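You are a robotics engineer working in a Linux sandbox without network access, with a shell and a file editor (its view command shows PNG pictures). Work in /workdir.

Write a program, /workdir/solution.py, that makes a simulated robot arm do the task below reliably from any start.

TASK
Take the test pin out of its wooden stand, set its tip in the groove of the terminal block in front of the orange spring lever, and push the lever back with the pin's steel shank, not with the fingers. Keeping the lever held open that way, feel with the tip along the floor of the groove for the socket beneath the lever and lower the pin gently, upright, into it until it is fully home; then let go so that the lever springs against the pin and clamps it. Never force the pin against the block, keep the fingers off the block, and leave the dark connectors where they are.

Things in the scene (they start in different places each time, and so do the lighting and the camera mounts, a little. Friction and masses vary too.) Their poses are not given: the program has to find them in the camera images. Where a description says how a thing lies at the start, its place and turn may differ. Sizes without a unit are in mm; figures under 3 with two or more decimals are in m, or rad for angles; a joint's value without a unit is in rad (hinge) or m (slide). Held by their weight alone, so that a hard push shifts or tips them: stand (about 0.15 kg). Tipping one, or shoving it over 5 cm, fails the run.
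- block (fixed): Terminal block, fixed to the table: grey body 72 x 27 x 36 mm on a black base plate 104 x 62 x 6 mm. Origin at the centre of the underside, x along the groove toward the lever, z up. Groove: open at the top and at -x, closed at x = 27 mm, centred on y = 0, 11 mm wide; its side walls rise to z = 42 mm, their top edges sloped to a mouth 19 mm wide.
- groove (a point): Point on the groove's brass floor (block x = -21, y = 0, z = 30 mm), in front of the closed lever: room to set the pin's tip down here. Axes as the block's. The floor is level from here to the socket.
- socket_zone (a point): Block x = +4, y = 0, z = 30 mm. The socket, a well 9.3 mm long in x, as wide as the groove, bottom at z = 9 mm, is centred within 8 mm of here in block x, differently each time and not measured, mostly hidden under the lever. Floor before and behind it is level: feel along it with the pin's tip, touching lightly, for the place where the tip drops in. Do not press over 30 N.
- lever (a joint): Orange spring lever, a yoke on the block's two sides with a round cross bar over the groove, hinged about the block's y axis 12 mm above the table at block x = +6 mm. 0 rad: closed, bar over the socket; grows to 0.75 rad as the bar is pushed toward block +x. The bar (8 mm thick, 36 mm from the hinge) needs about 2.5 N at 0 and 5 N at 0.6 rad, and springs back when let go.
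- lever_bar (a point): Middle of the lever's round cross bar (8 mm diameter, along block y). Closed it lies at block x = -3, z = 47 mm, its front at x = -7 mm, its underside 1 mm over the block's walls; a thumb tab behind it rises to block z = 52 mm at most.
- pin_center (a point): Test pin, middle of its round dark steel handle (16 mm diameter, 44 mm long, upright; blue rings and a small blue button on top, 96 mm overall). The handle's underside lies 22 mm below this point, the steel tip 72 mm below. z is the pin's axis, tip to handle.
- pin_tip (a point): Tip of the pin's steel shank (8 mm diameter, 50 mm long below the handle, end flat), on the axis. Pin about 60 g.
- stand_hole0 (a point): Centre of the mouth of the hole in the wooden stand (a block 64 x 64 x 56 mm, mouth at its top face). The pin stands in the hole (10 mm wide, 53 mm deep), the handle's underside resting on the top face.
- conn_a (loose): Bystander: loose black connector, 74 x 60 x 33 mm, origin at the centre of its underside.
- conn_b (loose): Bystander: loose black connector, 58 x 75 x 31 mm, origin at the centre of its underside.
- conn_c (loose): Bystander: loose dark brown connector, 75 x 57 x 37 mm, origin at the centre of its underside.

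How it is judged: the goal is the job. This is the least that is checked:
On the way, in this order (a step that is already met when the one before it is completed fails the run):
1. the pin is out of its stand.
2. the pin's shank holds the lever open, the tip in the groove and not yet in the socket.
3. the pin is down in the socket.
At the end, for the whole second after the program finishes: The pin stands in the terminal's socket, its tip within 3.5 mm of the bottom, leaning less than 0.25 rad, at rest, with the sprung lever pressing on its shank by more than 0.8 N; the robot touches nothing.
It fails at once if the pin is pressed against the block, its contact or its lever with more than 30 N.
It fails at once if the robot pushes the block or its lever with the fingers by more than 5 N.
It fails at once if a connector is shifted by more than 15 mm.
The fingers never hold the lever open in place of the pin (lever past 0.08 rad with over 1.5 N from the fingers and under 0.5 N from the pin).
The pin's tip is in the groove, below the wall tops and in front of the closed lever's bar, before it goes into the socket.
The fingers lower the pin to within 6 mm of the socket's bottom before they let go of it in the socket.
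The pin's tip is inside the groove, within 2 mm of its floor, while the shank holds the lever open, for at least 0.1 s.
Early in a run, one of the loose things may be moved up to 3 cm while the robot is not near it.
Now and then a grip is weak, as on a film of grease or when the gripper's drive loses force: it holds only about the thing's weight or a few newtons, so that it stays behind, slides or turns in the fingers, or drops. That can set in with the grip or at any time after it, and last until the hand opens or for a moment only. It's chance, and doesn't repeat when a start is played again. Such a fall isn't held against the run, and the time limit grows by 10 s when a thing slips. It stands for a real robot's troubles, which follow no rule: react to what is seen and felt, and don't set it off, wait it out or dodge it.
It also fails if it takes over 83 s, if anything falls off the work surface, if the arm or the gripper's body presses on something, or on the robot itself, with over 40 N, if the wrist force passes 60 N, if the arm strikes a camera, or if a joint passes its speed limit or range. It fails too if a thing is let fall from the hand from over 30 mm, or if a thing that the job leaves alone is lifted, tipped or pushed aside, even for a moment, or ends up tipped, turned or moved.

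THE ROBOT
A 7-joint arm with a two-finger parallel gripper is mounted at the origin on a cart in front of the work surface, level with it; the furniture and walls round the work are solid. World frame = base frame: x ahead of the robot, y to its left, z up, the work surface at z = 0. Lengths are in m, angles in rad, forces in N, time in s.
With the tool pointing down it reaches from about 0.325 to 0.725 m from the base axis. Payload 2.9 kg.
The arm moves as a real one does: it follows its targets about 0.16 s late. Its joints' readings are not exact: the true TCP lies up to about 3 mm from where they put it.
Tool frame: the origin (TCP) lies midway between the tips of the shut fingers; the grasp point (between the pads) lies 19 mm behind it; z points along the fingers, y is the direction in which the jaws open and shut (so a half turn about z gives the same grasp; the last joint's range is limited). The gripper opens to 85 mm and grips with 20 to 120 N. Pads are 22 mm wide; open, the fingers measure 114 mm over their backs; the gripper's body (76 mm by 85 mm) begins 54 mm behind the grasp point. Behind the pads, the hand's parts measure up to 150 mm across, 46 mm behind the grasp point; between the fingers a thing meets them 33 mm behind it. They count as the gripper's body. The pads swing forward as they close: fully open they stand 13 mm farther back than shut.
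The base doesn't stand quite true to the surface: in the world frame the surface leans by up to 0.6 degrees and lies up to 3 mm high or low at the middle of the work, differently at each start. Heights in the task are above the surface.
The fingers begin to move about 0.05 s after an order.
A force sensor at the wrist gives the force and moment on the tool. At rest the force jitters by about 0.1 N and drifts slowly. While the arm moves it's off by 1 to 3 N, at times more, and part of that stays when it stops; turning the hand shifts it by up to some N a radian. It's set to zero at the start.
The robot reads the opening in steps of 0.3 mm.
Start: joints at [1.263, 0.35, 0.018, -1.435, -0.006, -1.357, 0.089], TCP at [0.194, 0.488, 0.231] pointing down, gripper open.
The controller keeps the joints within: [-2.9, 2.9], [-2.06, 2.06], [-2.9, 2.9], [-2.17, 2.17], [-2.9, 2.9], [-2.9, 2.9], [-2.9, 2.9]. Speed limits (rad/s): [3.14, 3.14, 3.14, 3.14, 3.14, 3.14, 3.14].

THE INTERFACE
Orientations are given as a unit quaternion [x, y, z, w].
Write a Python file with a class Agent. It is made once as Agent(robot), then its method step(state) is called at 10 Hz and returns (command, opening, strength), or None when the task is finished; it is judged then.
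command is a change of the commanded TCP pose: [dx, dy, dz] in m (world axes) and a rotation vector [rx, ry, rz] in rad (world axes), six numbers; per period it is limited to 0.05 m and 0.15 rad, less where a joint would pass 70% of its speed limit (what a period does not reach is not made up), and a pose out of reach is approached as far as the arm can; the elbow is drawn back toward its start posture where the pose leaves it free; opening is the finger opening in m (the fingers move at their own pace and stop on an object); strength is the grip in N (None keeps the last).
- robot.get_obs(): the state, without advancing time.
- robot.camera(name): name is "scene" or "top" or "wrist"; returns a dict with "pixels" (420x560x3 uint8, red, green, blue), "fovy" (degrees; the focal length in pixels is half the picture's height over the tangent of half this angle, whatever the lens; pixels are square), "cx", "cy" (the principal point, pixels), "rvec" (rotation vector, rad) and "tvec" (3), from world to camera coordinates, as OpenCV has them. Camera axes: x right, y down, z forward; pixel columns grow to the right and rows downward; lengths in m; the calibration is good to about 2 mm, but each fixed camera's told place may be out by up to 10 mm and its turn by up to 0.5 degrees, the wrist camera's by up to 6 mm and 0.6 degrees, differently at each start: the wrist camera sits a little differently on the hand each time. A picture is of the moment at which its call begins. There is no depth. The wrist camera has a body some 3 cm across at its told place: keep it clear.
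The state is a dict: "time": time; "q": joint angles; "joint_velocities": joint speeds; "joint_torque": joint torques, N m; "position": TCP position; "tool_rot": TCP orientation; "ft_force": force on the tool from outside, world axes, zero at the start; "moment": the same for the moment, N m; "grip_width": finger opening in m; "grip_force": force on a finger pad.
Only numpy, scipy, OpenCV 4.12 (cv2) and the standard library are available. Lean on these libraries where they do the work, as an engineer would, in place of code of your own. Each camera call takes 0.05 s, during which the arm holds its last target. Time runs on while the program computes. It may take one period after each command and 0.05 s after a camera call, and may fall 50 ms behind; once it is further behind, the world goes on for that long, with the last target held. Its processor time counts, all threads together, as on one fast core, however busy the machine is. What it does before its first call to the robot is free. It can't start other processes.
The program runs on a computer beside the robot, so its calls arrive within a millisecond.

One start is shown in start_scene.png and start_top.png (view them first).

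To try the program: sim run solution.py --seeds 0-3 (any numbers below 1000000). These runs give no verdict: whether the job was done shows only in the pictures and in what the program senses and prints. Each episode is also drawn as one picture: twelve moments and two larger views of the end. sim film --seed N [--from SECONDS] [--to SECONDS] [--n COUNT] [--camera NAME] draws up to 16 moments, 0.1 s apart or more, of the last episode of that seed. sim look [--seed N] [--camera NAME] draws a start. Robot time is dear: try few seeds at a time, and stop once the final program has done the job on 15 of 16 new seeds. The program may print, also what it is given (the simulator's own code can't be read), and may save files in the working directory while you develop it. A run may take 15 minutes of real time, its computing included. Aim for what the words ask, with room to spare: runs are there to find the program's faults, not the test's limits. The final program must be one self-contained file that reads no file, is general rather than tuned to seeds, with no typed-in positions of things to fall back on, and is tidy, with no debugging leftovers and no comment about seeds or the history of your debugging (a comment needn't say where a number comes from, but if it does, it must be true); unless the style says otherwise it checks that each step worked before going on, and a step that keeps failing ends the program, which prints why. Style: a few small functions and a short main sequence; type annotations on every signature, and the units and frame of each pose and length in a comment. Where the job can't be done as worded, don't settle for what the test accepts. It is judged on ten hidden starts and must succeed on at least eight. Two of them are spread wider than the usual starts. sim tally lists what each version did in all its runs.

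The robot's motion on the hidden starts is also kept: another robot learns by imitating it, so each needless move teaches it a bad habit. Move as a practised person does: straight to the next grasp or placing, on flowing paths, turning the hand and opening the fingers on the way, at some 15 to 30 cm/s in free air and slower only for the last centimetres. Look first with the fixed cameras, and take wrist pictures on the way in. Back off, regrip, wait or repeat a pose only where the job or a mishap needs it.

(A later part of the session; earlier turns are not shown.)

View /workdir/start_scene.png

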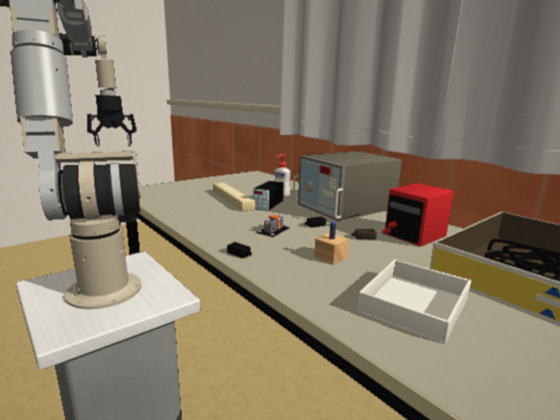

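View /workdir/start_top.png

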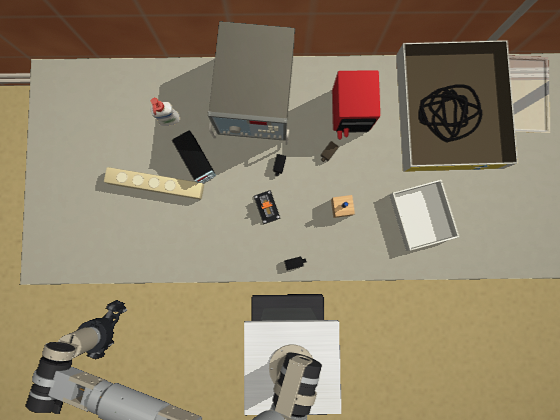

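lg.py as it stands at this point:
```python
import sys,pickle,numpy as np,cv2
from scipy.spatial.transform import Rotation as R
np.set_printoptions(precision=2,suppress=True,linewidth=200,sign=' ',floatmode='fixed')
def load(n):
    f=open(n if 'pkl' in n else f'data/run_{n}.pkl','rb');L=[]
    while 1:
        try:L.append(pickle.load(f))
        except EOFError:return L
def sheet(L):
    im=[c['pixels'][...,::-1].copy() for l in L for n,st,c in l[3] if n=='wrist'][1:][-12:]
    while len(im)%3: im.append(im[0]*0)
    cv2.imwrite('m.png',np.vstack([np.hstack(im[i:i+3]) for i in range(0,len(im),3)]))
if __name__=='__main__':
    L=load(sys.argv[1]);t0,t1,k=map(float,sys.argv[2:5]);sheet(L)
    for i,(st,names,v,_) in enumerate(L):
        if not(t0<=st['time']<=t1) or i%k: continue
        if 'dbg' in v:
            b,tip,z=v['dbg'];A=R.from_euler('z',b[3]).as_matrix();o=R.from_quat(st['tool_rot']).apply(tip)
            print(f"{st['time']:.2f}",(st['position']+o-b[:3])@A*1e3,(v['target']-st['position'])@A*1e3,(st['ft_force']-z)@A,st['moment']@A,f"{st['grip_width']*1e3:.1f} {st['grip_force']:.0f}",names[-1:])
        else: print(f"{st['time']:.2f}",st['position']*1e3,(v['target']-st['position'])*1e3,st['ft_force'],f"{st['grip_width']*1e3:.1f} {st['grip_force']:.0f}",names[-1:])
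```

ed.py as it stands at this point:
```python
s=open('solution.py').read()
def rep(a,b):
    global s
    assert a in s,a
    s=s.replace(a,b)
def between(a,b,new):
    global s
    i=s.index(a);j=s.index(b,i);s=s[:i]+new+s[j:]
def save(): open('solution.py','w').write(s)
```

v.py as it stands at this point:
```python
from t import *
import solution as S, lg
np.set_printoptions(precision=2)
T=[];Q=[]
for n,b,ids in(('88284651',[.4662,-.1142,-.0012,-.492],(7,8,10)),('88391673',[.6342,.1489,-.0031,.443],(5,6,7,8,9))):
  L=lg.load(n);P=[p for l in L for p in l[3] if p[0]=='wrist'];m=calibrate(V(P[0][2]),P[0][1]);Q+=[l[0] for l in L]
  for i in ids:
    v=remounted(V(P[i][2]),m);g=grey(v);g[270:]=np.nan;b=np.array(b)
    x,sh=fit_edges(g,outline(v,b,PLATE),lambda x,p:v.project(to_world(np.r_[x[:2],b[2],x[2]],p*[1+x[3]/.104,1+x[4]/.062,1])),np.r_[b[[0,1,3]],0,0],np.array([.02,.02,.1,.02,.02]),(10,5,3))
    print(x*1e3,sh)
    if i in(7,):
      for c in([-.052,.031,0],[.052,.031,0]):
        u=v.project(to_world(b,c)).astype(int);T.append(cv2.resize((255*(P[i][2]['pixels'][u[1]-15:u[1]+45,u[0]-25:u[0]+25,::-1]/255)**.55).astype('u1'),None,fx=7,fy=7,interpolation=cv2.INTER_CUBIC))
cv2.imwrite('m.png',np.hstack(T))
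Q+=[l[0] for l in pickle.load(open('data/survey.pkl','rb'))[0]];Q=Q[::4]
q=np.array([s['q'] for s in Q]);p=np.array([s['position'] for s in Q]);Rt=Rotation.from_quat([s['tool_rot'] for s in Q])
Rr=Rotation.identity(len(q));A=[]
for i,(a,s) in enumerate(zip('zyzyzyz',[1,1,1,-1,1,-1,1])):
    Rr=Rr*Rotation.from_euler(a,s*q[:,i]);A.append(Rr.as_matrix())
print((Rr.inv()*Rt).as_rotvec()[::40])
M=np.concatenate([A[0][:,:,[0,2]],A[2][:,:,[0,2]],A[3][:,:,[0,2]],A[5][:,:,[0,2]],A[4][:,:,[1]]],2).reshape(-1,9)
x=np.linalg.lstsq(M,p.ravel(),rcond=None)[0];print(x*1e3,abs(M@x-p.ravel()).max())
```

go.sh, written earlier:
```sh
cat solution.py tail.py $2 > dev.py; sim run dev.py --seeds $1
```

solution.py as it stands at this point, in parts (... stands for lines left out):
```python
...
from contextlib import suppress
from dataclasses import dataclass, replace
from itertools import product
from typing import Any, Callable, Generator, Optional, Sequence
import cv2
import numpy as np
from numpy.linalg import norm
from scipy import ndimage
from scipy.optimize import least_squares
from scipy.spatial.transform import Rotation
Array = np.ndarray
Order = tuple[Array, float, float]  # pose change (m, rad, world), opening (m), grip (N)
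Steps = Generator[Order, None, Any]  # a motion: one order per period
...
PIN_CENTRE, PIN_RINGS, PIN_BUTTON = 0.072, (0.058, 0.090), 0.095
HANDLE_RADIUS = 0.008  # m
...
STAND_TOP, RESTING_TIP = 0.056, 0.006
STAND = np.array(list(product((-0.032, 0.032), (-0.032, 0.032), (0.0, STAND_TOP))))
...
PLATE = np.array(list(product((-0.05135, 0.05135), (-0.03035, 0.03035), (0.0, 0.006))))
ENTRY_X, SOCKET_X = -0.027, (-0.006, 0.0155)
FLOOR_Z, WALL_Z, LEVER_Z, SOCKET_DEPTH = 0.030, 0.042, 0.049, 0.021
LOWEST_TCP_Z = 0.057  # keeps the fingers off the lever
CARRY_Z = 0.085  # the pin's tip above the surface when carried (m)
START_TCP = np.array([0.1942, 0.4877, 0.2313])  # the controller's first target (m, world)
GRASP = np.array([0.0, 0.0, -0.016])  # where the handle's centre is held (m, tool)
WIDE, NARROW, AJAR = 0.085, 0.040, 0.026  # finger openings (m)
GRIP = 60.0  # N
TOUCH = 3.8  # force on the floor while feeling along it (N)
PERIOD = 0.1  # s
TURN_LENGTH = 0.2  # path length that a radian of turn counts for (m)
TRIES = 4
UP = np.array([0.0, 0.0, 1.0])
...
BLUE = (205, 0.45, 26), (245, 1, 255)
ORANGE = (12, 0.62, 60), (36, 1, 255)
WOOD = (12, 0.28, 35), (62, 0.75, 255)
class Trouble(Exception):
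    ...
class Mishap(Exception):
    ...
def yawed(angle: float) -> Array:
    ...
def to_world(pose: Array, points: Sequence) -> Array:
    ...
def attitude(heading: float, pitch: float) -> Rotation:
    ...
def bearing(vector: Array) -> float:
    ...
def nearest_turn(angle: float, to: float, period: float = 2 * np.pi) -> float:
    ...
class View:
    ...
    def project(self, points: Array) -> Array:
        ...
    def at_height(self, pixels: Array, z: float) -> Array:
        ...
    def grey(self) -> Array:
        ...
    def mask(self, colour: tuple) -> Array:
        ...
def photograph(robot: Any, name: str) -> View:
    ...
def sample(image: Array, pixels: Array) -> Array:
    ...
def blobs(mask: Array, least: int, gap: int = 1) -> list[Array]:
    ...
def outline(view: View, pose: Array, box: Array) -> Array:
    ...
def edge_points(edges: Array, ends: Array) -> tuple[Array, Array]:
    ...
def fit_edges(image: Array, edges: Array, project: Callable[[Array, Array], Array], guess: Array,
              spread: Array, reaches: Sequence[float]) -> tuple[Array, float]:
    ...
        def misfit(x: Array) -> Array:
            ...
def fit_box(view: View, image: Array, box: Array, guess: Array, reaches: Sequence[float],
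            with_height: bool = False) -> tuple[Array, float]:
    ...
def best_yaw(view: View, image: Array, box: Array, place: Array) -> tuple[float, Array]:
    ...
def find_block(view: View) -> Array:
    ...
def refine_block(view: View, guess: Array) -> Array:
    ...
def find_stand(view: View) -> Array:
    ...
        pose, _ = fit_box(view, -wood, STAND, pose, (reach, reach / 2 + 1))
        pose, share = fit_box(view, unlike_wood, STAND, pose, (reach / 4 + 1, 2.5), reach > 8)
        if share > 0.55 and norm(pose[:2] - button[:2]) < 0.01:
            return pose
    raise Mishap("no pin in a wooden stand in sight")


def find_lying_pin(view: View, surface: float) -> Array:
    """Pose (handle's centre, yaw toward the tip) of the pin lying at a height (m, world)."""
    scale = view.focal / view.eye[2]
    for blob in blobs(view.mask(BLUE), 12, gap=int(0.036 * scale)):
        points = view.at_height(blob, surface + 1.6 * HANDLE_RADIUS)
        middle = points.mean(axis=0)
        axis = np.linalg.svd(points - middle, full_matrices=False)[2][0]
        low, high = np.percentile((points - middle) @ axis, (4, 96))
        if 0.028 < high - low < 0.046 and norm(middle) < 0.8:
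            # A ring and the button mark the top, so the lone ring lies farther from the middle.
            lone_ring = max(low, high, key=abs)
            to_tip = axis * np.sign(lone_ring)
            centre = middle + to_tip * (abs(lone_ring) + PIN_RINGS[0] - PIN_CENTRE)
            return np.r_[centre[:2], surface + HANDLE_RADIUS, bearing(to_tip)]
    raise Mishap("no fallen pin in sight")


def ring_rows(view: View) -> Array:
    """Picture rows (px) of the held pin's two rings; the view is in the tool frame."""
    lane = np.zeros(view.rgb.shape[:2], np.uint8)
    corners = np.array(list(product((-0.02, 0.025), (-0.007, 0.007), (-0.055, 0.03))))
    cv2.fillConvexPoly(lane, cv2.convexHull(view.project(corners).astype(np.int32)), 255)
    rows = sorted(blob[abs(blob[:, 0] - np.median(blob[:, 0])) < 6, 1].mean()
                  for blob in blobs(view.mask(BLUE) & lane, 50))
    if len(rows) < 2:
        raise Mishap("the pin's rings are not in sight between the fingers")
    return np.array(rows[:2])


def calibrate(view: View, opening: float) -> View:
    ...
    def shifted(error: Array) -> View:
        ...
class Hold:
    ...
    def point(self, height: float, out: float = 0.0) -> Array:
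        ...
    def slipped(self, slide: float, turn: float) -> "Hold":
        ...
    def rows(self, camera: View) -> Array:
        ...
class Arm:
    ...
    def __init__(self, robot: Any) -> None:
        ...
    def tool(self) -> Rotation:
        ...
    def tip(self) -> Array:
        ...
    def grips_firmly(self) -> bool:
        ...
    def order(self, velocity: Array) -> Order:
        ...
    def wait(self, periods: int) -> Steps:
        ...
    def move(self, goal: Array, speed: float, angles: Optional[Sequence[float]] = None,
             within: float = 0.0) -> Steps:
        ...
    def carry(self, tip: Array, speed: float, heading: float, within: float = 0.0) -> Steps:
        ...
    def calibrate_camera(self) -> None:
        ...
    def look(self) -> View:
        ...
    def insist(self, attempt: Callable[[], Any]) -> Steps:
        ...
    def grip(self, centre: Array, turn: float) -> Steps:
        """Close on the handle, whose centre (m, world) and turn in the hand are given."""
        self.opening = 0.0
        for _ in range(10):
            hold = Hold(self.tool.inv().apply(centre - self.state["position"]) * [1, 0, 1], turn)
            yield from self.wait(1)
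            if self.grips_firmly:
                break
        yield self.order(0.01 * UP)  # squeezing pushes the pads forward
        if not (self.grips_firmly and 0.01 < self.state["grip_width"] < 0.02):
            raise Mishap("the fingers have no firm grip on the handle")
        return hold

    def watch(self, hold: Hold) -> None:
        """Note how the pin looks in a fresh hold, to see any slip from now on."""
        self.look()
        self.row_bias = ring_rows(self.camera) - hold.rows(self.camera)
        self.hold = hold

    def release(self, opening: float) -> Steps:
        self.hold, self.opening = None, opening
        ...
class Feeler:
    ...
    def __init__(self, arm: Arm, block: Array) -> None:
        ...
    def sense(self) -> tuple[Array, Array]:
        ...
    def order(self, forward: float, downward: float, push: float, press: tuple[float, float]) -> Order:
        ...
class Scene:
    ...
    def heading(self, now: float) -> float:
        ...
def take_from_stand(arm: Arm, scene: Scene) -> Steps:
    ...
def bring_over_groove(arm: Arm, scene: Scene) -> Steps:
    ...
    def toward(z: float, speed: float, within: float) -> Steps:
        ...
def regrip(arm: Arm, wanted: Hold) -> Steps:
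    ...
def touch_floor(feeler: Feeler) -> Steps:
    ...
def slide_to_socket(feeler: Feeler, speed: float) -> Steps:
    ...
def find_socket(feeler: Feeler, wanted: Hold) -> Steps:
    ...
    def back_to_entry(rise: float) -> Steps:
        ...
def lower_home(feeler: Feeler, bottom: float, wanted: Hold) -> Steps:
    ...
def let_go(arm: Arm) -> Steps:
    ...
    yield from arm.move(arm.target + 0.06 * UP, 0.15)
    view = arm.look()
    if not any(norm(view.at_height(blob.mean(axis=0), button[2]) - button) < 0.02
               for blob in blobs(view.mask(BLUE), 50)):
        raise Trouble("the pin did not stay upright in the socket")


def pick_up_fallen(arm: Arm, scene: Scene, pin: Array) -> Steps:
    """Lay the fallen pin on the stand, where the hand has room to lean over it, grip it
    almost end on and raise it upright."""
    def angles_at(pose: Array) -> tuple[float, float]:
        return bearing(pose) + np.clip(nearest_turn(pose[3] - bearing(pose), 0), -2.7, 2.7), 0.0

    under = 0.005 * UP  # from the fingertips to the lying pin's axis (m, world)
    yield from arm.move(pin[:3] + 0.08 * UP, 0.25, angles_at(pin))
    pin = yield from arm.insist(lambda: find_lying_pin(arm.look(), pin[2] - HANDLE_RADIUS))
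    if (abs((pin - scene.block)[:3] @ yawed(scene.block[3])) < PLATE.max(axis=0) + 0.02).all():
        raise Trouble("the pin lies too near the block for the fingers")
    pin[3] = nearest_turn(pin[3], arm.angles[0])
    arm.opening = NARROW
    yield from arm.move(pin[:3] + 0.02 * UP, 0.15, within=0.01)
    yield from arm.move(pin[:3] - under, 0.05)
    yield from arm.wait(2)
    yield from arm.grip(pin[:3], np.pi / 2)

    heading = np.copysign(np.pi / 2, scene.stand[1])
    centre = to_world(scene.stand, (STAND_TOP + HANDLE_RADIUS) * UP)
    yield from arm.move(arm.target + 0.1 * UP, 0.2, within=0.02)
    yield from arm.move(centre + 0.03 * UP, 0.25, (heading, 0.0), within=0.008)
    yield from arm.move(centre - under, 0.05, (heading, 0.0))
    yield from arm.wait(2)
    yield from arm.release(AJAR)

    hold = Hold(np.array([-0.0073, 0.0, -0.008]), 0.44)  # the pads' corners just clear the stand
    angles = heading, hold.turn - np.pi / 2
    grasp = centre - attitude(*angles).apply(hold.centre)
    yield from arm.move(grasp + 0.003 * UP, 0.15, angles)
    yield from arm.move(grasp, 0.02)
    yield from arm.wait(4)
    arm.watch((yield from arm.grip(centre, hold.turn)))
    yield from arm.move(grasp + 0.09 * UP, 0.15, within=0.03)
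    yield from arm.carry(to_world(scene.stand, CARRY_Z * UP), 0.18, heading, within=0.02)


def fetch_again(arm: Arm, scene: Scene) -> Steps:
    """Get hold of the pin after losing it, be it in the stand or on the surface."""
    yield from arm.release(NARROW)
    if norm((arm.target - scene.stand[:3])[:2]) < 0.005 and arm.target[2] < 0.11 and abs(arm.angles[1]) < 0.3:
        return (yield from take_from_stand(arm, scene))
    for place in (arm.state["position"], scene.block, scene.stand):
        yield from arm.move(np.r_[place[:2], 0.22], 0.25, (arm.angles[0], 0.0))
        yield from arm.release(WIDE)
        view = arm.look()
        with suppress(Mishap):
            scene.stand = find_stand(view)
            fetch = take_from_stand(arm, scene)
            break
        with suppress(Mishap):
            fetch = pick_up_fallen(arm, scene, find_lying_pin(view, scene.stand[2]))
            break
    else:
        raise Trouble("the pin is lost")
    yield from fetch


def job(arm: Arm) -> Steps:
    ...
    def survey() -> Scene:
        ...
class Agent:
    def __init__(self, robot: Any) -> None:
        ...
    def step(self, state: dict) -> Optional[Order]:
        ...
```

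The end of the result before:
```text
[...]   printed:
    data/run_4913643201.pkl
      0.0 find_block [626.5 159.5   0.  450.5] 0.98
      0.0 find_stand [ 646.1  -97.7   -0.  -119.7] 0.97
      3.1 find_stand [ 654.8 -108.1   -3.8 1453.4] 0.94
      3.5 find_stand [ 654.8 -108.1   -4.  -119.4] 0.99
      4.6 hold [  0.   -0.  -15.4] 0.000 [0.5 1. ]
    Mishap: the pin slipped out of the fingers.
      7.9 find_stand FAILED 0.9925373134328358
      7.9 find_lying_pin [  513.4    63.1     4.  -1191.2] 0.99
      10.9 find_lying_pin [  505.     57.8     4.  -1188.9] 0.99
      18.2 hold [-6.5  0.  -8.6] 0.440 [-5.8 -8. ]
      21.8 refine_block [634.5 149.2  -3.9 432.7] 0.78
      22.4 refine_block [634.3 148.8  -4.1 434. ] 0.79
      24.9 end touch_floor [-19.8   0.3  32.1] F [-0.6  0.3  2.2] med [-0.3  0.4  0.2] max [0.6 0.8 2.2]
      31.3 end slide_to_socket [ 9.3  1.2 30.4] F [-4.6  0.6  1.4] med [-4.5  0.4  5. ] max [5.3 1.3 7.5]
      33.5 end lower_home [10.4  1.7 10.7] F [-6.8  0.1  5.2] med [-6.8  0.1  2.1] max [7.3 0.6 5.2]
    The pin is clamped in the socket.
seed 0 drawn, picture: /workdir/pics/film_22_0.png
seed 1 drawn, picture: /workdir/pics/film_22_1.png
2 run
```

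```bash
cd /workdir; python3 - <<'E'
import lg
A=lg.load('4913642657');B=lg.load('4913643201')
lg.sheet(A[:1]+[l for l in A if 6<l[0]['time']<19.5]+[l for l in B if 7<l[0]['time']<22])
E
python3 lg.py 4913642657 7.6 15.5 2 | cut -c1-95;  python3 lg.py 4913643201 12 18.8 2 | cut -c1-95; sim film --seed 0 --from 8.5 --to 16 --n 12 --camera wrist
```

View /workdir/m.png

View /workdir/pics/film_22_1.png

```text
7.65 [ 467.56   25.95   98.94] [ -1.31   0.10 -19.48] [-0.56  0.03 -0.59] 84.9 0 ['move']
7.90 [ 467.24   26.35   83.15] [ -1.61  -5.94 -33.14] [-0.09  0.79  0.87] 65.9 0 ['move']
8.10 [ 466.54   21.98   57.37] [ -1.29  -5.05 -28.74] [-0.09  0.33  0.35] 40.1 0 ['move']
8.30 [ 465.74   18.51   34.07] [ -0.51  -1.81 -15.44] [ 0.05 -0.12 -0.19] 40.1 0 ['move']
8.50 [ 465.53   17.20   21.64] [ -0.32  -0.72 -13.00] [-0.05  0.26 -0.03] 40.1 0 ['move']
8.70 [ 465.36   16.82   11.38] [-0.16 -0.44 -7.33] [-0.29 -0.18  0.14] 40.1 0 ['wait']
8.90 [ 465.14   16.45    5.09] [ 0.05 -0.06 -1.03] [-0.27  0.08 -0.22] 40.1 0 ['wait']
9.10 [ 465.24   15.99    4.21] [-0.04  0.40 -0.16] [-0.44  0.05 -0.04] 19.3 0 ['wait']
9.30 [ 465.37   15.88    4.39] [-0.17  0.51  9.66] [-0.22  1.02  5.29] 13.4 60 ['move']
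9.50 [ 460.10   15.21    7.29] [  5.10   1.18  43.76] [-0.74  0.23 -2.22] 13.4 59 ['move']
9.70 [ 461.62   16.20   37.75] [  3.58   0.19  52.75] [ 0.12  0.24 -1.23] 13.4 59 ['move']
9.90 [ 462.15   17.70   75.42] [  4.60  17.44  39.12] [-0.86  0.16 -0.79] 13.4 59 ['move']
10.10 [ 463.81   24.19  103.63] [  6.39  52.71  12.90] [ 0.51 -1.45 -0.41] 13.4 59 ['move']
10.30 [ 467.95   62.95  114.56] [ 6.32 63.27 -4.58] [-0.26  1.44 -0.26] 13.4 59 ['move']
10.50 [ 471.91  113.76  112.60] [ 6.44 61.76 -9.15] [-0.06 -0.53  0.05] 13.4 59 ['move']
10.70 [ 475.85  162.28  106.54] [ 5.85 53.81 -8.47] [ 0.70 -0.43  0.30] 13.4 59 ['move']
10.90 [ 478.87  205.59  100.91] [ 4.71 33.23 -5.86] [ 0.22 -0.07 -1.06] 13.4 59 ['move']
11.10 [ 482.77  232.99   96.14] [  0.89   6.68 -10.60] [-0.25  0.21 -0.93] 13.1 62 ['move']
11.30 [ 482.83  239.26   88.19] [  0.79   0.08 -12.65] [-0.71 -0.15 -0.66] 13.1 62 ['move']
11.50 [ 485.63  241.42   79.92] [ -2.03  -2.41 -14.37] [-0.23  0.07 -1.48] 13.1 62 ['move']
11.70 [ 484.74  239.34   68.83] [-1.15 -0.52 -8.78] [-0.33 -0.21 -0.62] 13.1 62 ['move']
11.90 [ 484.97  238.59   64.11] [-1.38  0.23 -4.06] [-2.13 -0.57 13.78] 13.1 64 ['wait']
12.10 [ 485.20  238.61   62.55] [-1.61  0.21 -2.50] [ 0.23 -0.01 -0.02] 19.0 0 ['wait']
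12.30 [ 483.76  238.70   60.14] [-0.18  0.49  0.30] [-0.38  0.32 -0.16] 26.1 0 ['move']
12.50 [ 482.89  239.71   58.14] [ 0.69  0.85  3.79] [-0.37  1.17  8.46] 26.1 4 ['move']
12.70 [ 483.18  239.71   59.10] [ 0.40  2.22  4.31] [-0.40 -0.89 10.30] 26.1 5 ['move']
12.90 [ 483.51  239.53   60.40] [ 0.07  3.76  4.50] [-0.58 -0.84 10.66] 26.1 5 ['move']
13.10 [ 483.95  239.06   61.95] [-0.37  5.61  4.43] [ 0.15  0.77  5.87] 26.1 3 ['move']
13.30 [ 484.48  237.96   63.33] [-0.90  8.08  4.53] [-0.14 -1.54  3.33] 26.1 2 ['move']
13.50 [ 484.90  237.02   64.55] [-1.32 10.39  4.79] [-1.28 -0.68  5.31] 26.1 3 ['move']
13.70 [ 485.66  236.98   65.79] [-2.08 11.70  4.93] [-0.89 -3.28  8.45] 26.1 4 ['move']
13.90 [ 486.06  238.07   66.91] [-2.48 11.10  4.34] [-0.48 -3.91  9.86] 26.1 5 ['move']
14.10 [ 485.84  238.84   67.50] [-2.26 10.33  0.75] [ 0.46 -3.69 10.66] 26.1 5 ['move']
14.30 [ 485.38  241.39   67.66] [-1.80  7.78  0.59] [ 0.34 -3.38 10.05] 26.1 5 ['wait']
14.50 [ 485.22  241.77   67.69] [-1.63  7.40  0.56] [ 1.19 -2.51 10.07] 26.1 5 ['wait']
14.70 [ 484.67  241.70   67.79] [-1.09  7.47  0.46] [-0.51 -3.19 10.80] 20.2 5 ['wait']
14.90 [ 484.67  241.68   67.93] [-1.09  7.49 10.32] [-0.44 -3.61 11.31] 12.8 59 ['move']
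15.15 [ 483.19  240.90   68.79] [  0.40   8.27  39.46] [-0.42 -0.14 -2.00] 12.8 58 ['move']
15.35 [ 482.49  244.88   96.49] [  1.09   4.29  41.76] [-0.09 -0.50 -1.05] 12.8 58 ['move']
12.10 [ 504.98   57.88    2.33] [ 0.03 -0.12 -3.22] [ 0.08  0.54 -0.61] 40.1 0 ['wait']
12.30 [504.71  57.70  -1.14] [ 0.30  0.06  0.25] [-0.18  0.44  0.33] 34.2 0 ['wait']
12.50 [503.95  56.33  -1.02] [ 1.06  1.43  1.12] [-9.25  0.55 26.74] 13.7 64 ['grip']
12.70 [503.95  56.37  -0.87] [  1.06   1.39  26.98] [-3.39 -0.62  7.24] 13.7 59 ['move']
12.90 [ 500.81   55.36   14.99] [  4.20   2.40  51.12] [ 0.77  0.62 -1.31] 13.7 59 ['move']
13.10 [ 501.68   55.82   51.76] [ 7.38 -2.54 48.39] [-0.70  1.06 -0.52] 13.7 59 ['move']
13.30 [ 505.27   55.27   86.76] [ 23.34 -23.64  26.80] [-0.08  1.82 -0.03] 13.7 59 ['move']
13.50 [ 522.00   37.99  108.43] [ 37.47 -40.54   0.20] [-0.77  0.98  0.88] 13.7 59 ['move']
13.70 [ 549.71    7.20  110.14] [ 41.26 -44.62  -7.67] [-0.48  0.09 -1.53] 13.7 59 ['move']
13.90 [580.73 -27.28 104.94] [ 41.30 -44.53  -8.53] [ 0.15  0.25 -0.56] 13.7 59 ['move']
14.10 [611.68 -60.98  98.89] [ 33.73 -36.72  -7.05] [-0.14  0.50 -0.36] 13.7 59 ['move']
14.30 [636.35 -92.99  93.72] [ 20.12 -16.95  -7.16] [ 0.13  0.34 -0.69] 13.7 59 ['move']
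14.50 [ 651.40 -110.65   88.55] [  4.54   1.29 -11.95] [-0.31  0.66 -1.10] 13.7 59 ['move']
14.70 [ 654.17 -109.86   80.11] [  1.25   1.09 -13.48] [-0.29  0.48 -0.88] 13.7 59 ['move']
14.90 [ 657.08 -108.64   70.89] [ -2.20   0.46 -14.22] [-0.22  0.38 -0.62] 13.7 59 ['move']
15.10 [ 655.49 -108.00   60.05] [-0.70 -0.09 -5.04] [-0.43 -0.15 -0.56] 13.7 59 ['wait']
15.30 [ 654.92 -107.97   55.55] [-0.13 -0.12 -0.54] [-0.35  0.64 -0.93] 13.7 59 ['wait']
15.50 [ 654.50 -108.11   53.66] [ 0.29  0.03  1.35] [-0.00  0.31 -0.13] 25.8 0 ['wait']
15.70 [ 654.17 -108.46   52.77] [ 0.62 -0.68  3.37] [ 0.06  1.91  6.12] 26.1 3 ['move']
15.90 [ 654.02 -108.78   53.26] [ 0.78 -1.73  4.36] [-0.24  1.59  2.06] 26.1 1 ['move']
16.10 [ 654.45 -110.08   57.88] [ 0.35 -1.79  1.23] [-0.61 -0.04 -0.15] 26.1 0 ['move']
16.30 [ 654.94 -110.42   58.93] [-0.15 -2.82  1.66] [-0.42  1.01  0.04] 26.1 0 ['move']
16.50 [ 656.42 -109.43   59.75] [-1.63 -5.18  2.33] [-0.49  0.31 -0.25] 26.1 0 ['move']
16.70 [ 657.72 -106.59   60.24] [-2.93 -9.39  3.32] [-0.00  1.07 -0.15] 26.1 0 ['move']
16.90 [ 655.36 -109.55   60.02] [-0.57 -7.80  5.02] [ 0.25  0.51 -0.28] 26.1 0 ['move']
17.10 [ 653.96 -111.81   60.20] [ 0.84 -6.52  5.90] [-0.28  0.94 -0.43] 26.1 0 ['move']
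17.30 [ 653.98 -112.83   61.21] [ 0.82 -5.60  2.99] [-0.20  0.66 -0.88] 26.1 0 ['move']
17.50 [ 654.70 -116.39   63.71] [ 0.10 -2.04 -0.50] [-0.03  0.61 -0.62] 26.1 0 ['wait']
17.70 [ 655.17 -118.37   65.51] [-0.37 -0.06 -2.31] [-0.03  0.86 -0.26] 26.1 0 ['wait']
17.90 [ 654.99 -118.96   63.25] [-0.19  0.53 -0.04] [-0.03  0.93 -0.28] 26.1 0 ['wait']
18.10 [ 655.22 -118.50   62.18] [-0.43  0.07  2.03] [-0.37  1.02  2.05] 13.7 60 ['grip']
18.35 [ 655.17 -118.11   62.57] [-0.38 -0.32 25.64] [-0.09  0.64 -1.55] 13.7 60 ['move']
18.55 [ 654.96 -118.10   81.30] [-0.17 -0.33 36.91] [-0.52  0.49 -0.59] 13.7 60 ['move']
18.75 [ 654.96 -117.67  109.80] [-0.17 -0.60 33.39] [-0.22  0.41 -0.21] 13.7 60 ['move']
picture: /workdir/pics/part_1_0.png
```

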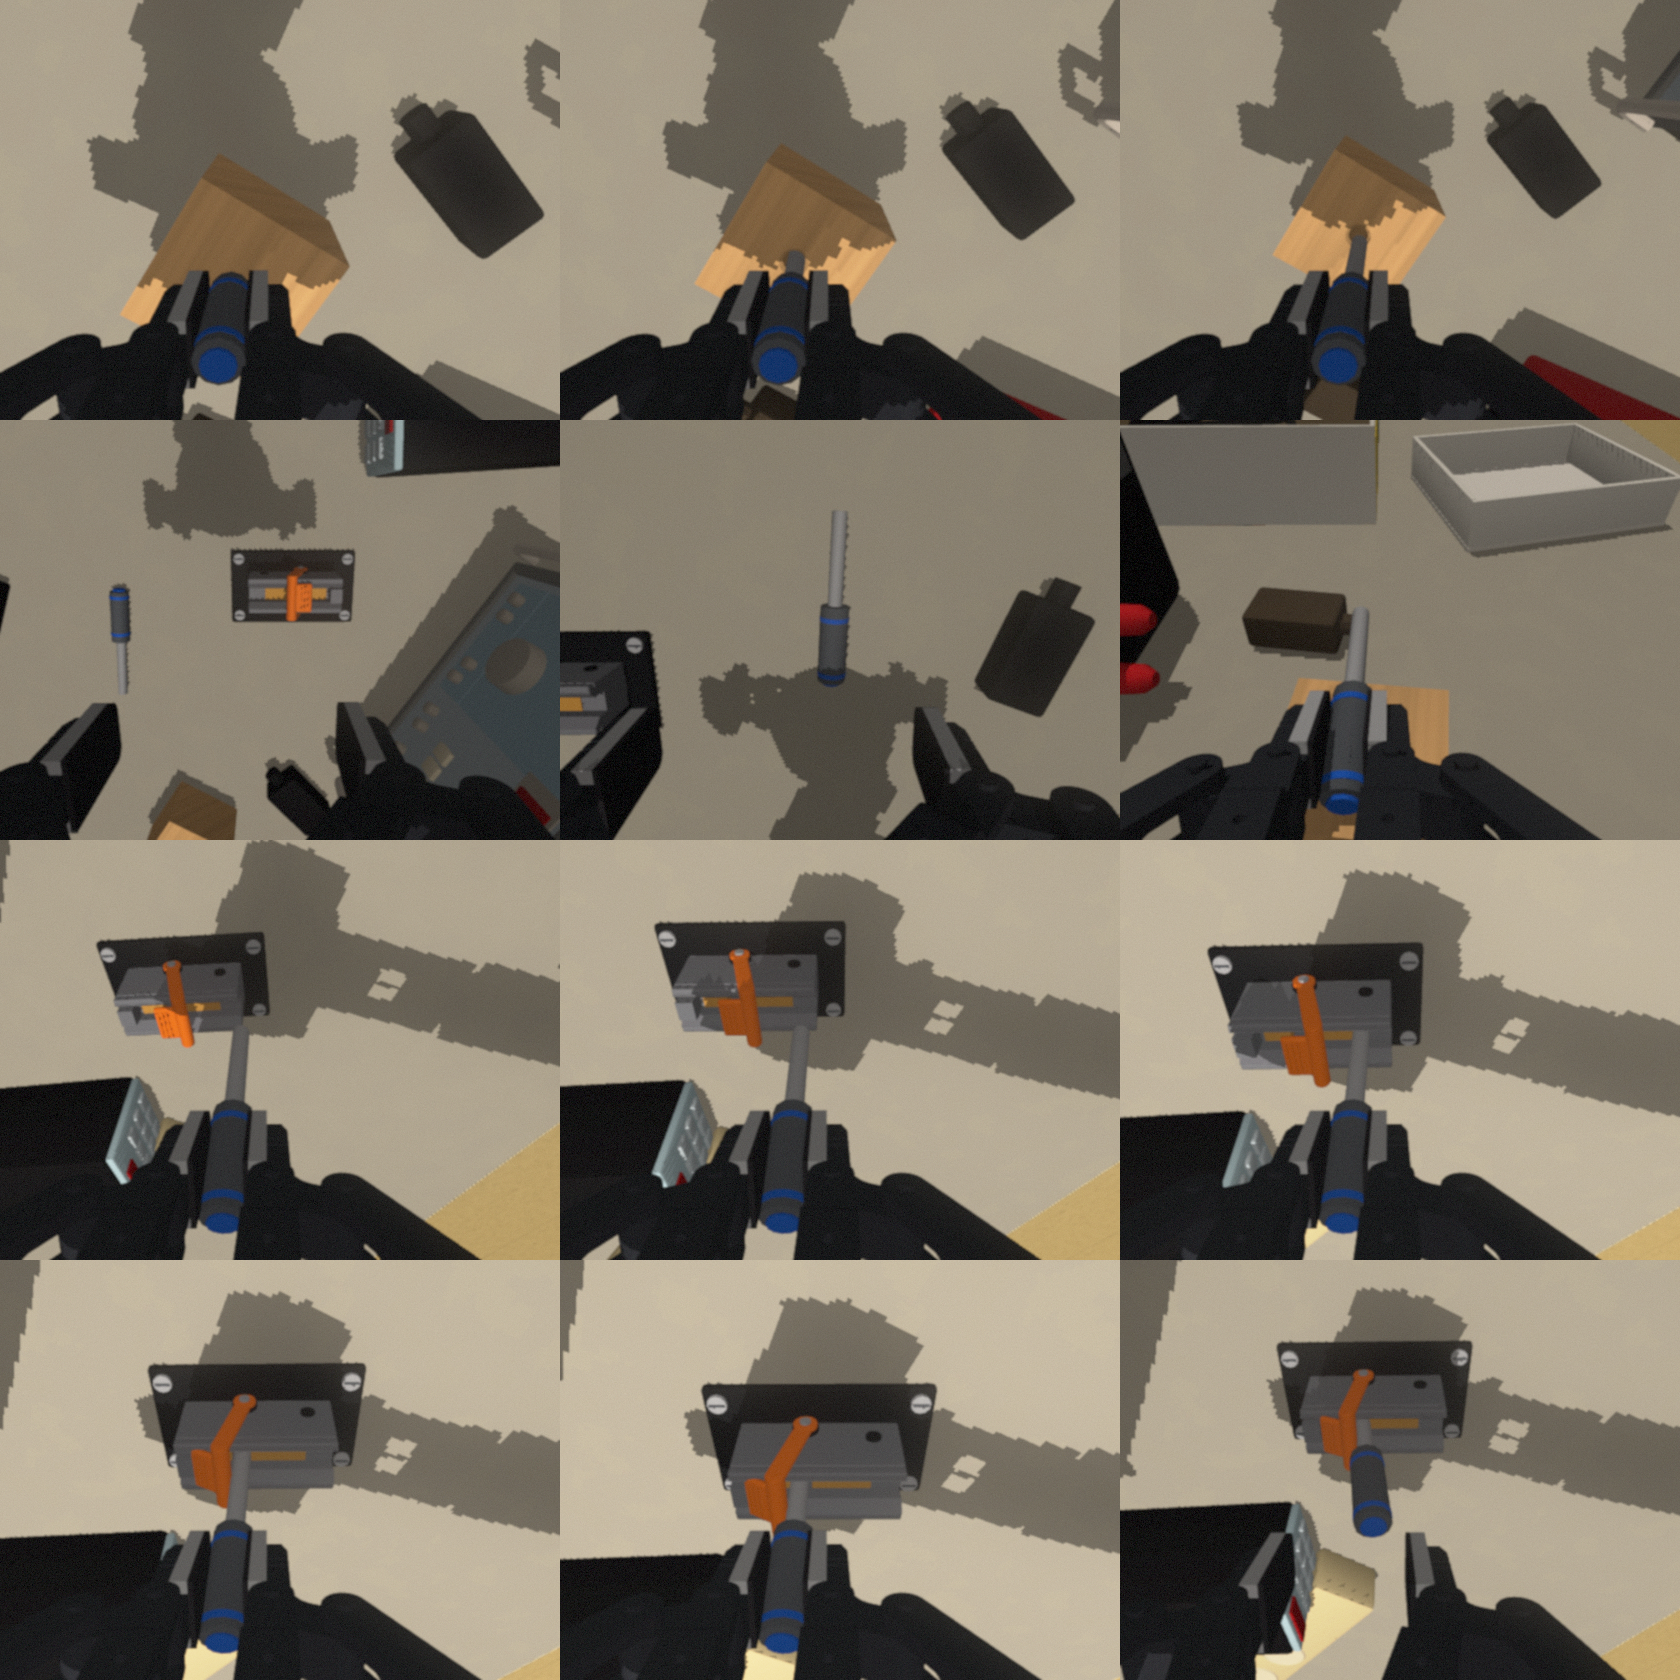

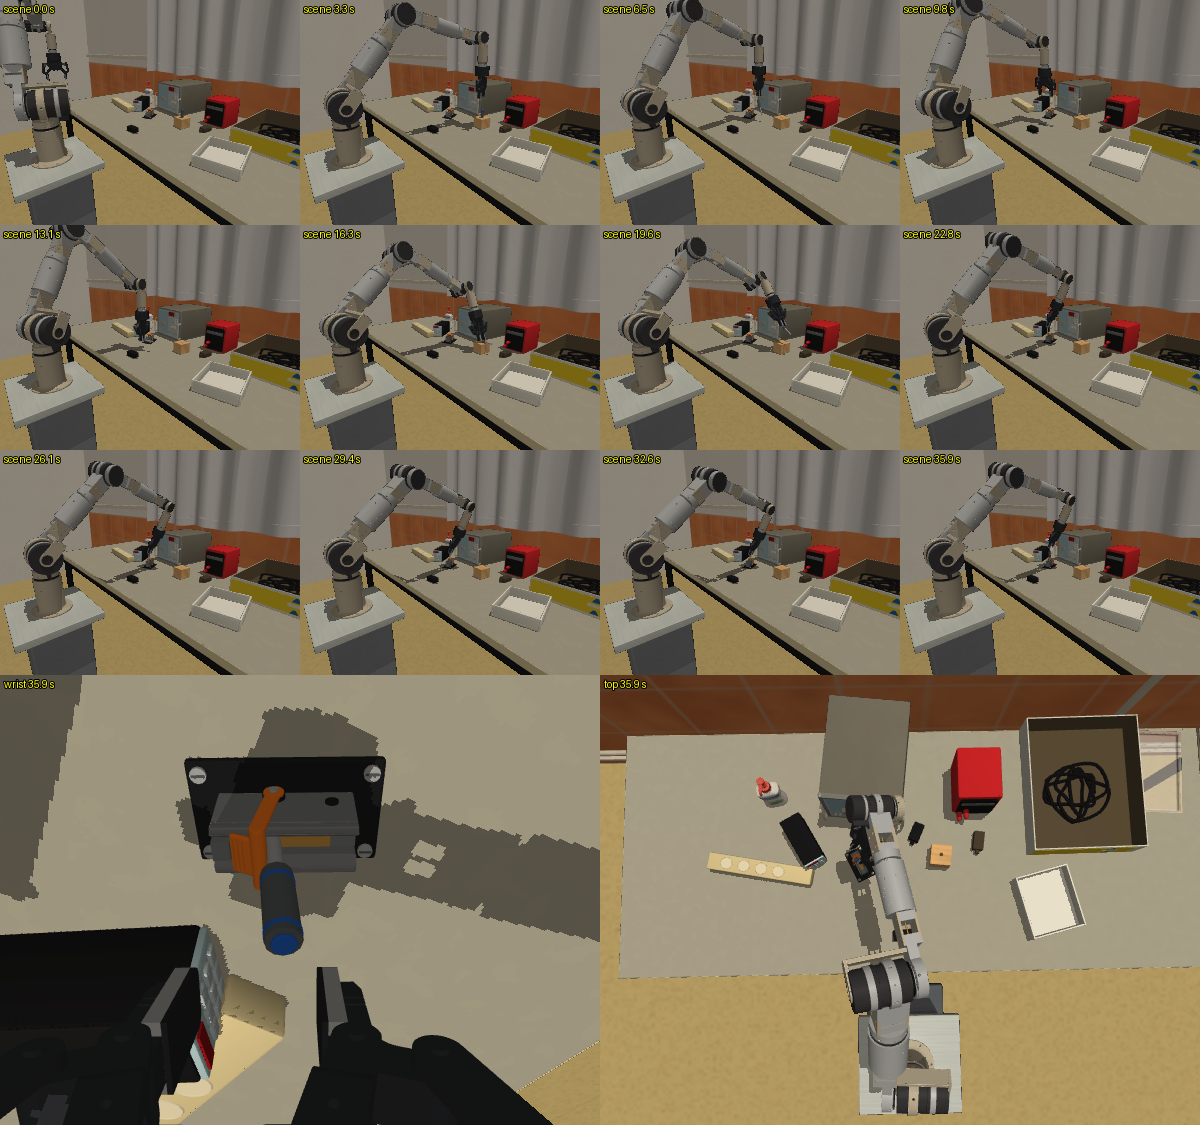

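```bash
cd /workdir; python3 - <<'E'
from ed import *
between("def find_lying_pin","def ring_rows",'''def find_lying_pin(view: View, surface: float) -> Array:
    """Pose (handle's centre, yaw toward the tip) of the pin lying at a height (m, world)."""
    def shank_contrast(pose: Array) -> float:
        grid = [[[x, y, 0] for y in np.linspace(-0.01, 0.01, 15)] for x in np.linspace(0.035, 0.07, 9)]
        return np.median(sample(view.grey(), view.project(to_world(pose, grid))).std(axis=1))

    for blob in blobs(view.mask(BLUE), 12, gap=int(0.036 * view.focal / view.eye[2])):
        points = view.at_height(blob, surface + 1.6 * HANDLE_RADIUS)[:, :2]
        mean = points.mean(axis=0)
        axis = np.linalg.svd(points - mean, full_matrices=False)[2][0]
        low, high = np.percentile((points - mean) @ axis, (4, 96))
        if 0.028 < high - low < 0.046 and norm(mean) < 0.73:
            pose = np.r_[mean + axis * (low + high) / 2, surface + HANDLE_RADIUS, bearing(axis)]
            pose = max(pose, pose + [0, 0, 0, np.pi], key=shank_contrast)
            ahead = (PIN_RINGS[0] + PIN_BUTTON) / 2 - PIN_CENTRE
            return np.r_[to_world(pose, [ahead, 0, 0]), pose[3]]
    raise Mishap("no fallen pin in sight")


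''')
between("def pick_up_fallen","def fetch_again",'''def pick_up_fallen(arm: Arm, scene: Scene, pin: Array) -> Steps:
    """Pick the lying pin (a pose) up from above and lay it flat on the stand."""
    def along(pose: Array) -> tuple[float, float]:
        return bearing(pose) + np.clip(nearest_turn(pose[3] - bearing(pose), 0), -2.7, 2.7), 0.0

    yield from arm.move(pin[:3] + 0.08 * UP, 0.25, along(pin))
    pin = yield from arm.insist(lambda: find_lying_pin(arm.look(), pin[2] - HANDLE_RADIUS))
    fingers = to_world(pin, list(product((-0.012, 0.012), (-0.03, 0.0, 0.03), (0.0,))))
    if (abs((fingers - scene.block[:3]) @ yawed(scene.block[3])) < PLATE[-1])[:, :2].all(axis=1).any():
        raise Trouble("the pin lies too near the block for the fingers")
    arm.opening = NARROW
    yield from arm.move(pin[:3] + 0.07 * UP, 0.25, along(pin), within=0.01)
    yield from arm.move(pin[:3] + 0.001 * UP, 0.08, along(pin))
    yield from arm.wait(2)
    tare = arm.state["ft_force"][2]
    while arm.state["ft_force"][2] < tare + 2.5 and arm.target[2] > pin[2] - 0.018:
        yield arm.order(-0.006 * UP)
    yield from arm.move(np.r_[pin[:2], arm.state["position"][2] + 0.0045], 0.05)
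    yield from arm.wait(3)
    yield from arm.grip(pin[:3], np.pi / 2)

    angles = np.copysign(np.pi / 2, scene.stand[1]), 0.0
    yield from arm.move(arm.target + 0.1 * UP, 0.2, within=0.02)
    yield from arm.move(to_world(scene.stand, (STAND_TOP + 0.04) * UP), 0.25, angles, within=0.008)
    yield from arm.move(to_world(scene.stand, (STAND_TOP + 0.0045) * UP), 0.05, angles)
    yield from arm.wait(2)
    yield from arm.release(AJAR)


def raise_upright(arm: Arm, scene: Scene) -> Steps:
    """Lean over the pin lying on the stand, grip it almost end on and swing it upright."""
    hold = Hold(np.array([-0.0073, 0.0, -0.008]), 0.44)  # the pads' corners just clear the stand
    angles = arm.angles[0], hold.turn - np.pi / 2
    centre = to_world(scene.stand, (STAND_TOP + HANDLE_RADIUS) * UP)
    grasp = centre - attitude(*angles).apply(hold.centre)
    yield from arm.move(arm.target + 0.002 * UP, 0.01)
    yield from arm.move(grasp + 0.003 * UP, 0.15, angles)
    yield from arm.move(grasp, 0.02)
    yield from arm.wait(4)
    arm.watch((yield from arm.grip(centre, hold.turn)))
    yield from arm.move(grasp + 0.09 * UP, 0.15, within=0.03)
    yield from arm.carry(to_world(scene.stand, CARRY_Z * UP), 0.18, angles[0], within=0.02)


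''')
between("def fetch_again","def job",'''def look_for_pin(arm: Arm, scene: Scene) -> Steps:
    """Search from above. Returns the lying pin's pose, or None if it is in the stand."""
    for place in (arm.state["position"], scene.block, scene.stand):
        yield from arm.move(np.r_[place[:2], 0.22], 0.25, (arm.angles[0], 0.0))
        yield from arm.release(WIDE)
        view = arm.look()
        with suppress(Mishap):
            scene.stand = find_stand(view)
            return None
        with suppress(Mishap):
            scene.block = refine_block(view, scene.block)
        with suppress(Mishap):
            return find_lying_pin(view, scene.stand[2])
    raise Trouble("the pin is lost")


def fetch_again(arm: Arm, scene: Scene) -> Steps:
    """Get hold of the pin after losing it, be it in the stand or on the surface."""
    yield from arm.release(NARROW)
    offset = arm.target - scene.stand[:3]
    at_stand = norm(offset[:2]) < 0.005 and offset[2] < 0.11
    pin = None if at_stand else (yield from look_for_pin(arm, scene))
    if pin is None:
        yield from take_from_stand(arm, scene)
    else:
        yield from pick_up_fallen(arm, scene, pin)
        yield from raise_upright(arm, scene)


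''')
rep('''        self.look()
        self.row_bias = ring_rows(self.camera) - hold.rows(self.camera)
        self.hold = hold
''','''        self.look()
        rows = ring_rows(self.camera)
        slide, = least_squares(lambda x: hold.slipped(x[0], 0.0).rows(self.camera) - rows, [0.0]).x
        self.hold = hold.slipped(slide, 0.0) if abs(slide) > 0.0025 else hold
        self.row_bias = rows - self.hold.rows(self.camera)
''')
rep('''"""Close on the handle, whose centre (m, world) and turn in the hand are given."""''','''"""Close on the handle, given its centre (m, world) and turn in the hand. Returns the hold."""''')
save()
E
cat > v.py <<'E'
import lg
from solution import *
np.set_printoptions(precision=3)
class F:
    def __init__(s,c): s.c=c
    def camera(s,n): return s.c
for n,a,b in(('4913642657',6,8),('4913643201',7.5,11.2)):
    for l in lg.load(n):
        if a<l[0]['time']<b:
            for p in l[3]: print(find_lying_pin(photograph(F(p[2]),''),0))
E
python3 v.py; sh go.sh 0 f_drop.py; sh go.sh 100-103 | grep -v drawn
```

```text
[ 0.465  0.021  0.008  1.506]
[ 0.467  0.019  0.008  1.503]
[ 0.512  0.060  0.008 -1.186]
[ 0.507  0.062  0.008 -1.184]
seed 0: ran (47.25 s)
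  peaks (forces smoothed over 0.04 s; joint_speed as a share of its limit): {'wrist_N': 12.57, 'joint_speed': 0.37}
  printed:
    data/run_5695794494.pkl
      0.0 find_block [ 470.2 -115.     0.  -485.9] 0.94
      0.0 find_stand [  491.4   239.2    -0.  -1311.1] 1.00
      1.8 find_stand [483.  239.    0.5 262.7] 0.95
      2.1 find_stand [  483.6   238.8     1.1 -1305.5] 0.93
      3.3 hold [ -0.3   0.  -15.6] 0.000 [0.6 0.7]
    Mishap: the pin slipped out of the fingers.
      6.6 find_stand FAILED 0.9266666666666666
      6.6 refine_block [ 464.4 -112.1   -1.1 -490.1] 0.85
      6.6 find_lying_pin [ 466.3   26.7    9.1 1500.9] 0.85
      7.7 find_lying_pin [ 465.8   25.7    9.1 1494.7] 0.85
      17.4 hold [-0.5  0.   5.4] 0.440 [-1.1  0.8]
      21.2 refine_block [ 464.4 -113.9   -2.1 -494.6] 0.91
      21.8 refine_block [ 465.7 -113.9   -1.6 -499.7] 0.85
      26.8 end touch_floor [-11.6  -0.2  27.7] F [ 0.1 -2.3  3. ] med [-0.2 -1.1  0.8] max [0.8 2.6 3. ]
      42.8 end slide_to_socket [ 4.2 -0.5 26.1] F [-8.  -1.5  3.9] med [-7.8 -1.7  3.8] max [ 8.2  2.2 12.1]
      45.0 end lower_home [ 3.3 -0.7  6.5] F [-7.4 -2.1  4.8] med [-8.3 -1.8  3.8] max [9.6 2.3 4.8]
    The pin is clamped in the socket.
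seed 0 drawn, picture: /workdir/pics/film_23_0.png
1 run
seed 100: ran (19.7 s)
  peaks (forces smoothed over 0.04 s; joint_speed as a share of its limit): {'wrist_N': 12.06, 'joint_speed': 0.19}
  printed:
    data/run_5742831284.pkl
      0.0 find_block [ 480.2 -126.6    0.  -450.5] 0.93
      0.0 find_stand [495.4 173.8  -0.  488.8] 0.74
      2.0 find_stand [501.1 189.5  -5.8 480.8] 0.89
      2.4 find_stand [500.  191.1  -5.2 482.5] 0.93
      3.6 hold [ -0.    0.  -19.4] 0.000 [ 1.3 -0.8]
      5.9 refine_block [ 485.3 -114.2   -1.8 -467.5] 0.88
      6.5 refine_block [ 487.1 -108.9   -2.7 -464.8] 0.94
      9.1 end touch_floor [-20.2  -0.   31.6] F [-1.2 -0.5  3.2] med [-0.1 -0.4 -0.3] max [1.2 0.7 3.2]
      15.2 end slide_to_socket [ 8.7 -0.2 30. ] F [-4.  -0.5  1. ] med [-4.8 -0.5  5.2] max [6.  1.5 8. ]
      17.4 end lower_home [ 8.6  0.  10.3] F [-2.4 -0.1  5.4] med [-3.2 -0.2  1.4] max [4.7 0.8 5.4]
    The pin is clamped in the socket.
seed 101: ran (21.5 s)
  peaks (forces smoothed over 0.04 s; joint_speed as a share of its limit): {'wrist_N': 10.82, 'joint_speed': 0.27}
  printed:
    data/run_5742857631.pkl
      0.0 find_block [587.4 182.6   0.   98.8] 0.93
      0.0 find_stand [ 652.7 -161.6   -0.  1404.2] 0.82
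      3.3 find_stand [ 652.7 -157.5   -3.1 1400.2] 0.99
      3.6 find_stand [ 652.6 -157.7   -3.7 1398.4] 0.96
      4.8 hold [  1.1   0.  -15.4] 0.000 [ 0.3 -0.2]
      7.3 refine_block [587.6 188.2  -3.4  84.4] 0.98
      7.8 refine_block [587.1 187.9  -4.5  83.6] 0.96
      10.3 SLIP [  1.1   0.  -10.9] 0.001 [ 0.3 -0.2]
      10.3 end touch_floor [-20.9   0.8  28.9] F [-0.7  0.   3.3] med [-0.1  0.   0.5] max [0.7 0.5 3.3]
      16.9 end slide_to_socket [ 8.7  0.8 27.2] F [-4.5  0.4  1.5] med [-4.6 -0.4  5.1] max [6.2 0.9 8. ]
      19.2 end lower_home [10.1  1.4  8.1] F [-6.5 -0.7  4.4] med [-6.  -0.2  2.1] max [6.5 0.7 4.4]
    The pin is clamped in the socket.
seed 102: ran (18.9 s)
  peaks (forces smoothed over 0.04 s; joint_speed as a share of its limit): {'wrist_N': 10.35, 'joint_speed': 0.22}
  printed:
    data/run_5742845379.pkl
      0.0 find_block [ 514.7 -127.8    0.  -200.4] 0.96
      0.0 find_stand [568.1 164.   -0.   79.3] 0.89
      2.2 find_stand [  558.2   159.2    -3.4 -1496.8] 0.99
      2.5 find_stand [  557.9   158.7    -4.2 -1499.3] 0.99
      3.7 hold [ -0.1  -0.  -15.3] 0.000 [2.1 3.2]
      6.0 refine_block [ 506.3 -131.5   -4.6 -209.1] 1.00
      6.5 refine_block [ 506.5 -131.6   -4.6 -212.4] 0.95
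      9.9 end touch_floor [-15.4   0.   28.9] F [-0.6  0.3  2.6] med [ 0.3  0.2 -0.3] max [0.6 0.5 2.6]
      14.3 end slide_to_socket [ 4.4  0.2 27.2] F [-4.4  0.3  0.5] med [-4.3  0.2  4.3] max [4.8 0.6 8.6]
      16.6 end lower_home [5.7 0.1 7.8] F [-6.7  0.4  5.4] med [-5.9  0.2  1.2] max [6.7 0.4 5.4]
    The pin is clamped in the socket.
seed 103: ran (19.6 s)
  peaks (forces smoothed over 0.04 s; joint_speed as a share of its limit): {'wrist_N': 14.84, 'joint_speed': 0.39}
  printed:
    data/run_5742828472.pkl
      0.0 find_block [458.7 163.4   0.  365.4] 0.94
      0.0 find_stand [ 404.9 -125.7   -0.   191. ] 0.92
      2.8 find_stand [  404.6  -141.8    -4.3 -1392.3] 0.99
      3.1 find_stand [ 404.6 -142.2   -4.8  182.5] 1.00
      4.3 hold [ -0.9  -0.  -15.8] 0.000 [ 0.  -0.9]
      4.8 SLIP [ -0.9   0.  -13. ] 0.003 [ 0.  -0.9]
      6.6 refine_block [457.9 149.4  -3.2 349. ] 1.00
      7.2 refine_block [457.9 149.2  -4.2 347.2] 0.95
      11.3 end touch_floor [-12.6   0.5  28.8] F [-0.2  0.5  2.9] med [0.2 0.2 0.4] max [0.5 0.6 2.9]
      15.1 end slide_to_socket [ 2.2  0.6 27.2] F [-3.7 -0.1  1.2] med [-3.9  0.3  3.3] max [4.6 0.9 9. ]
      17.3 end lower_home [3.6 0.1 7.8] F [-6.5  0.2  5.4] med [-5.8  0.1  1.8] max [6.5 0.4 5.4]
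    The pin is clamped in the socket.
4 run
```

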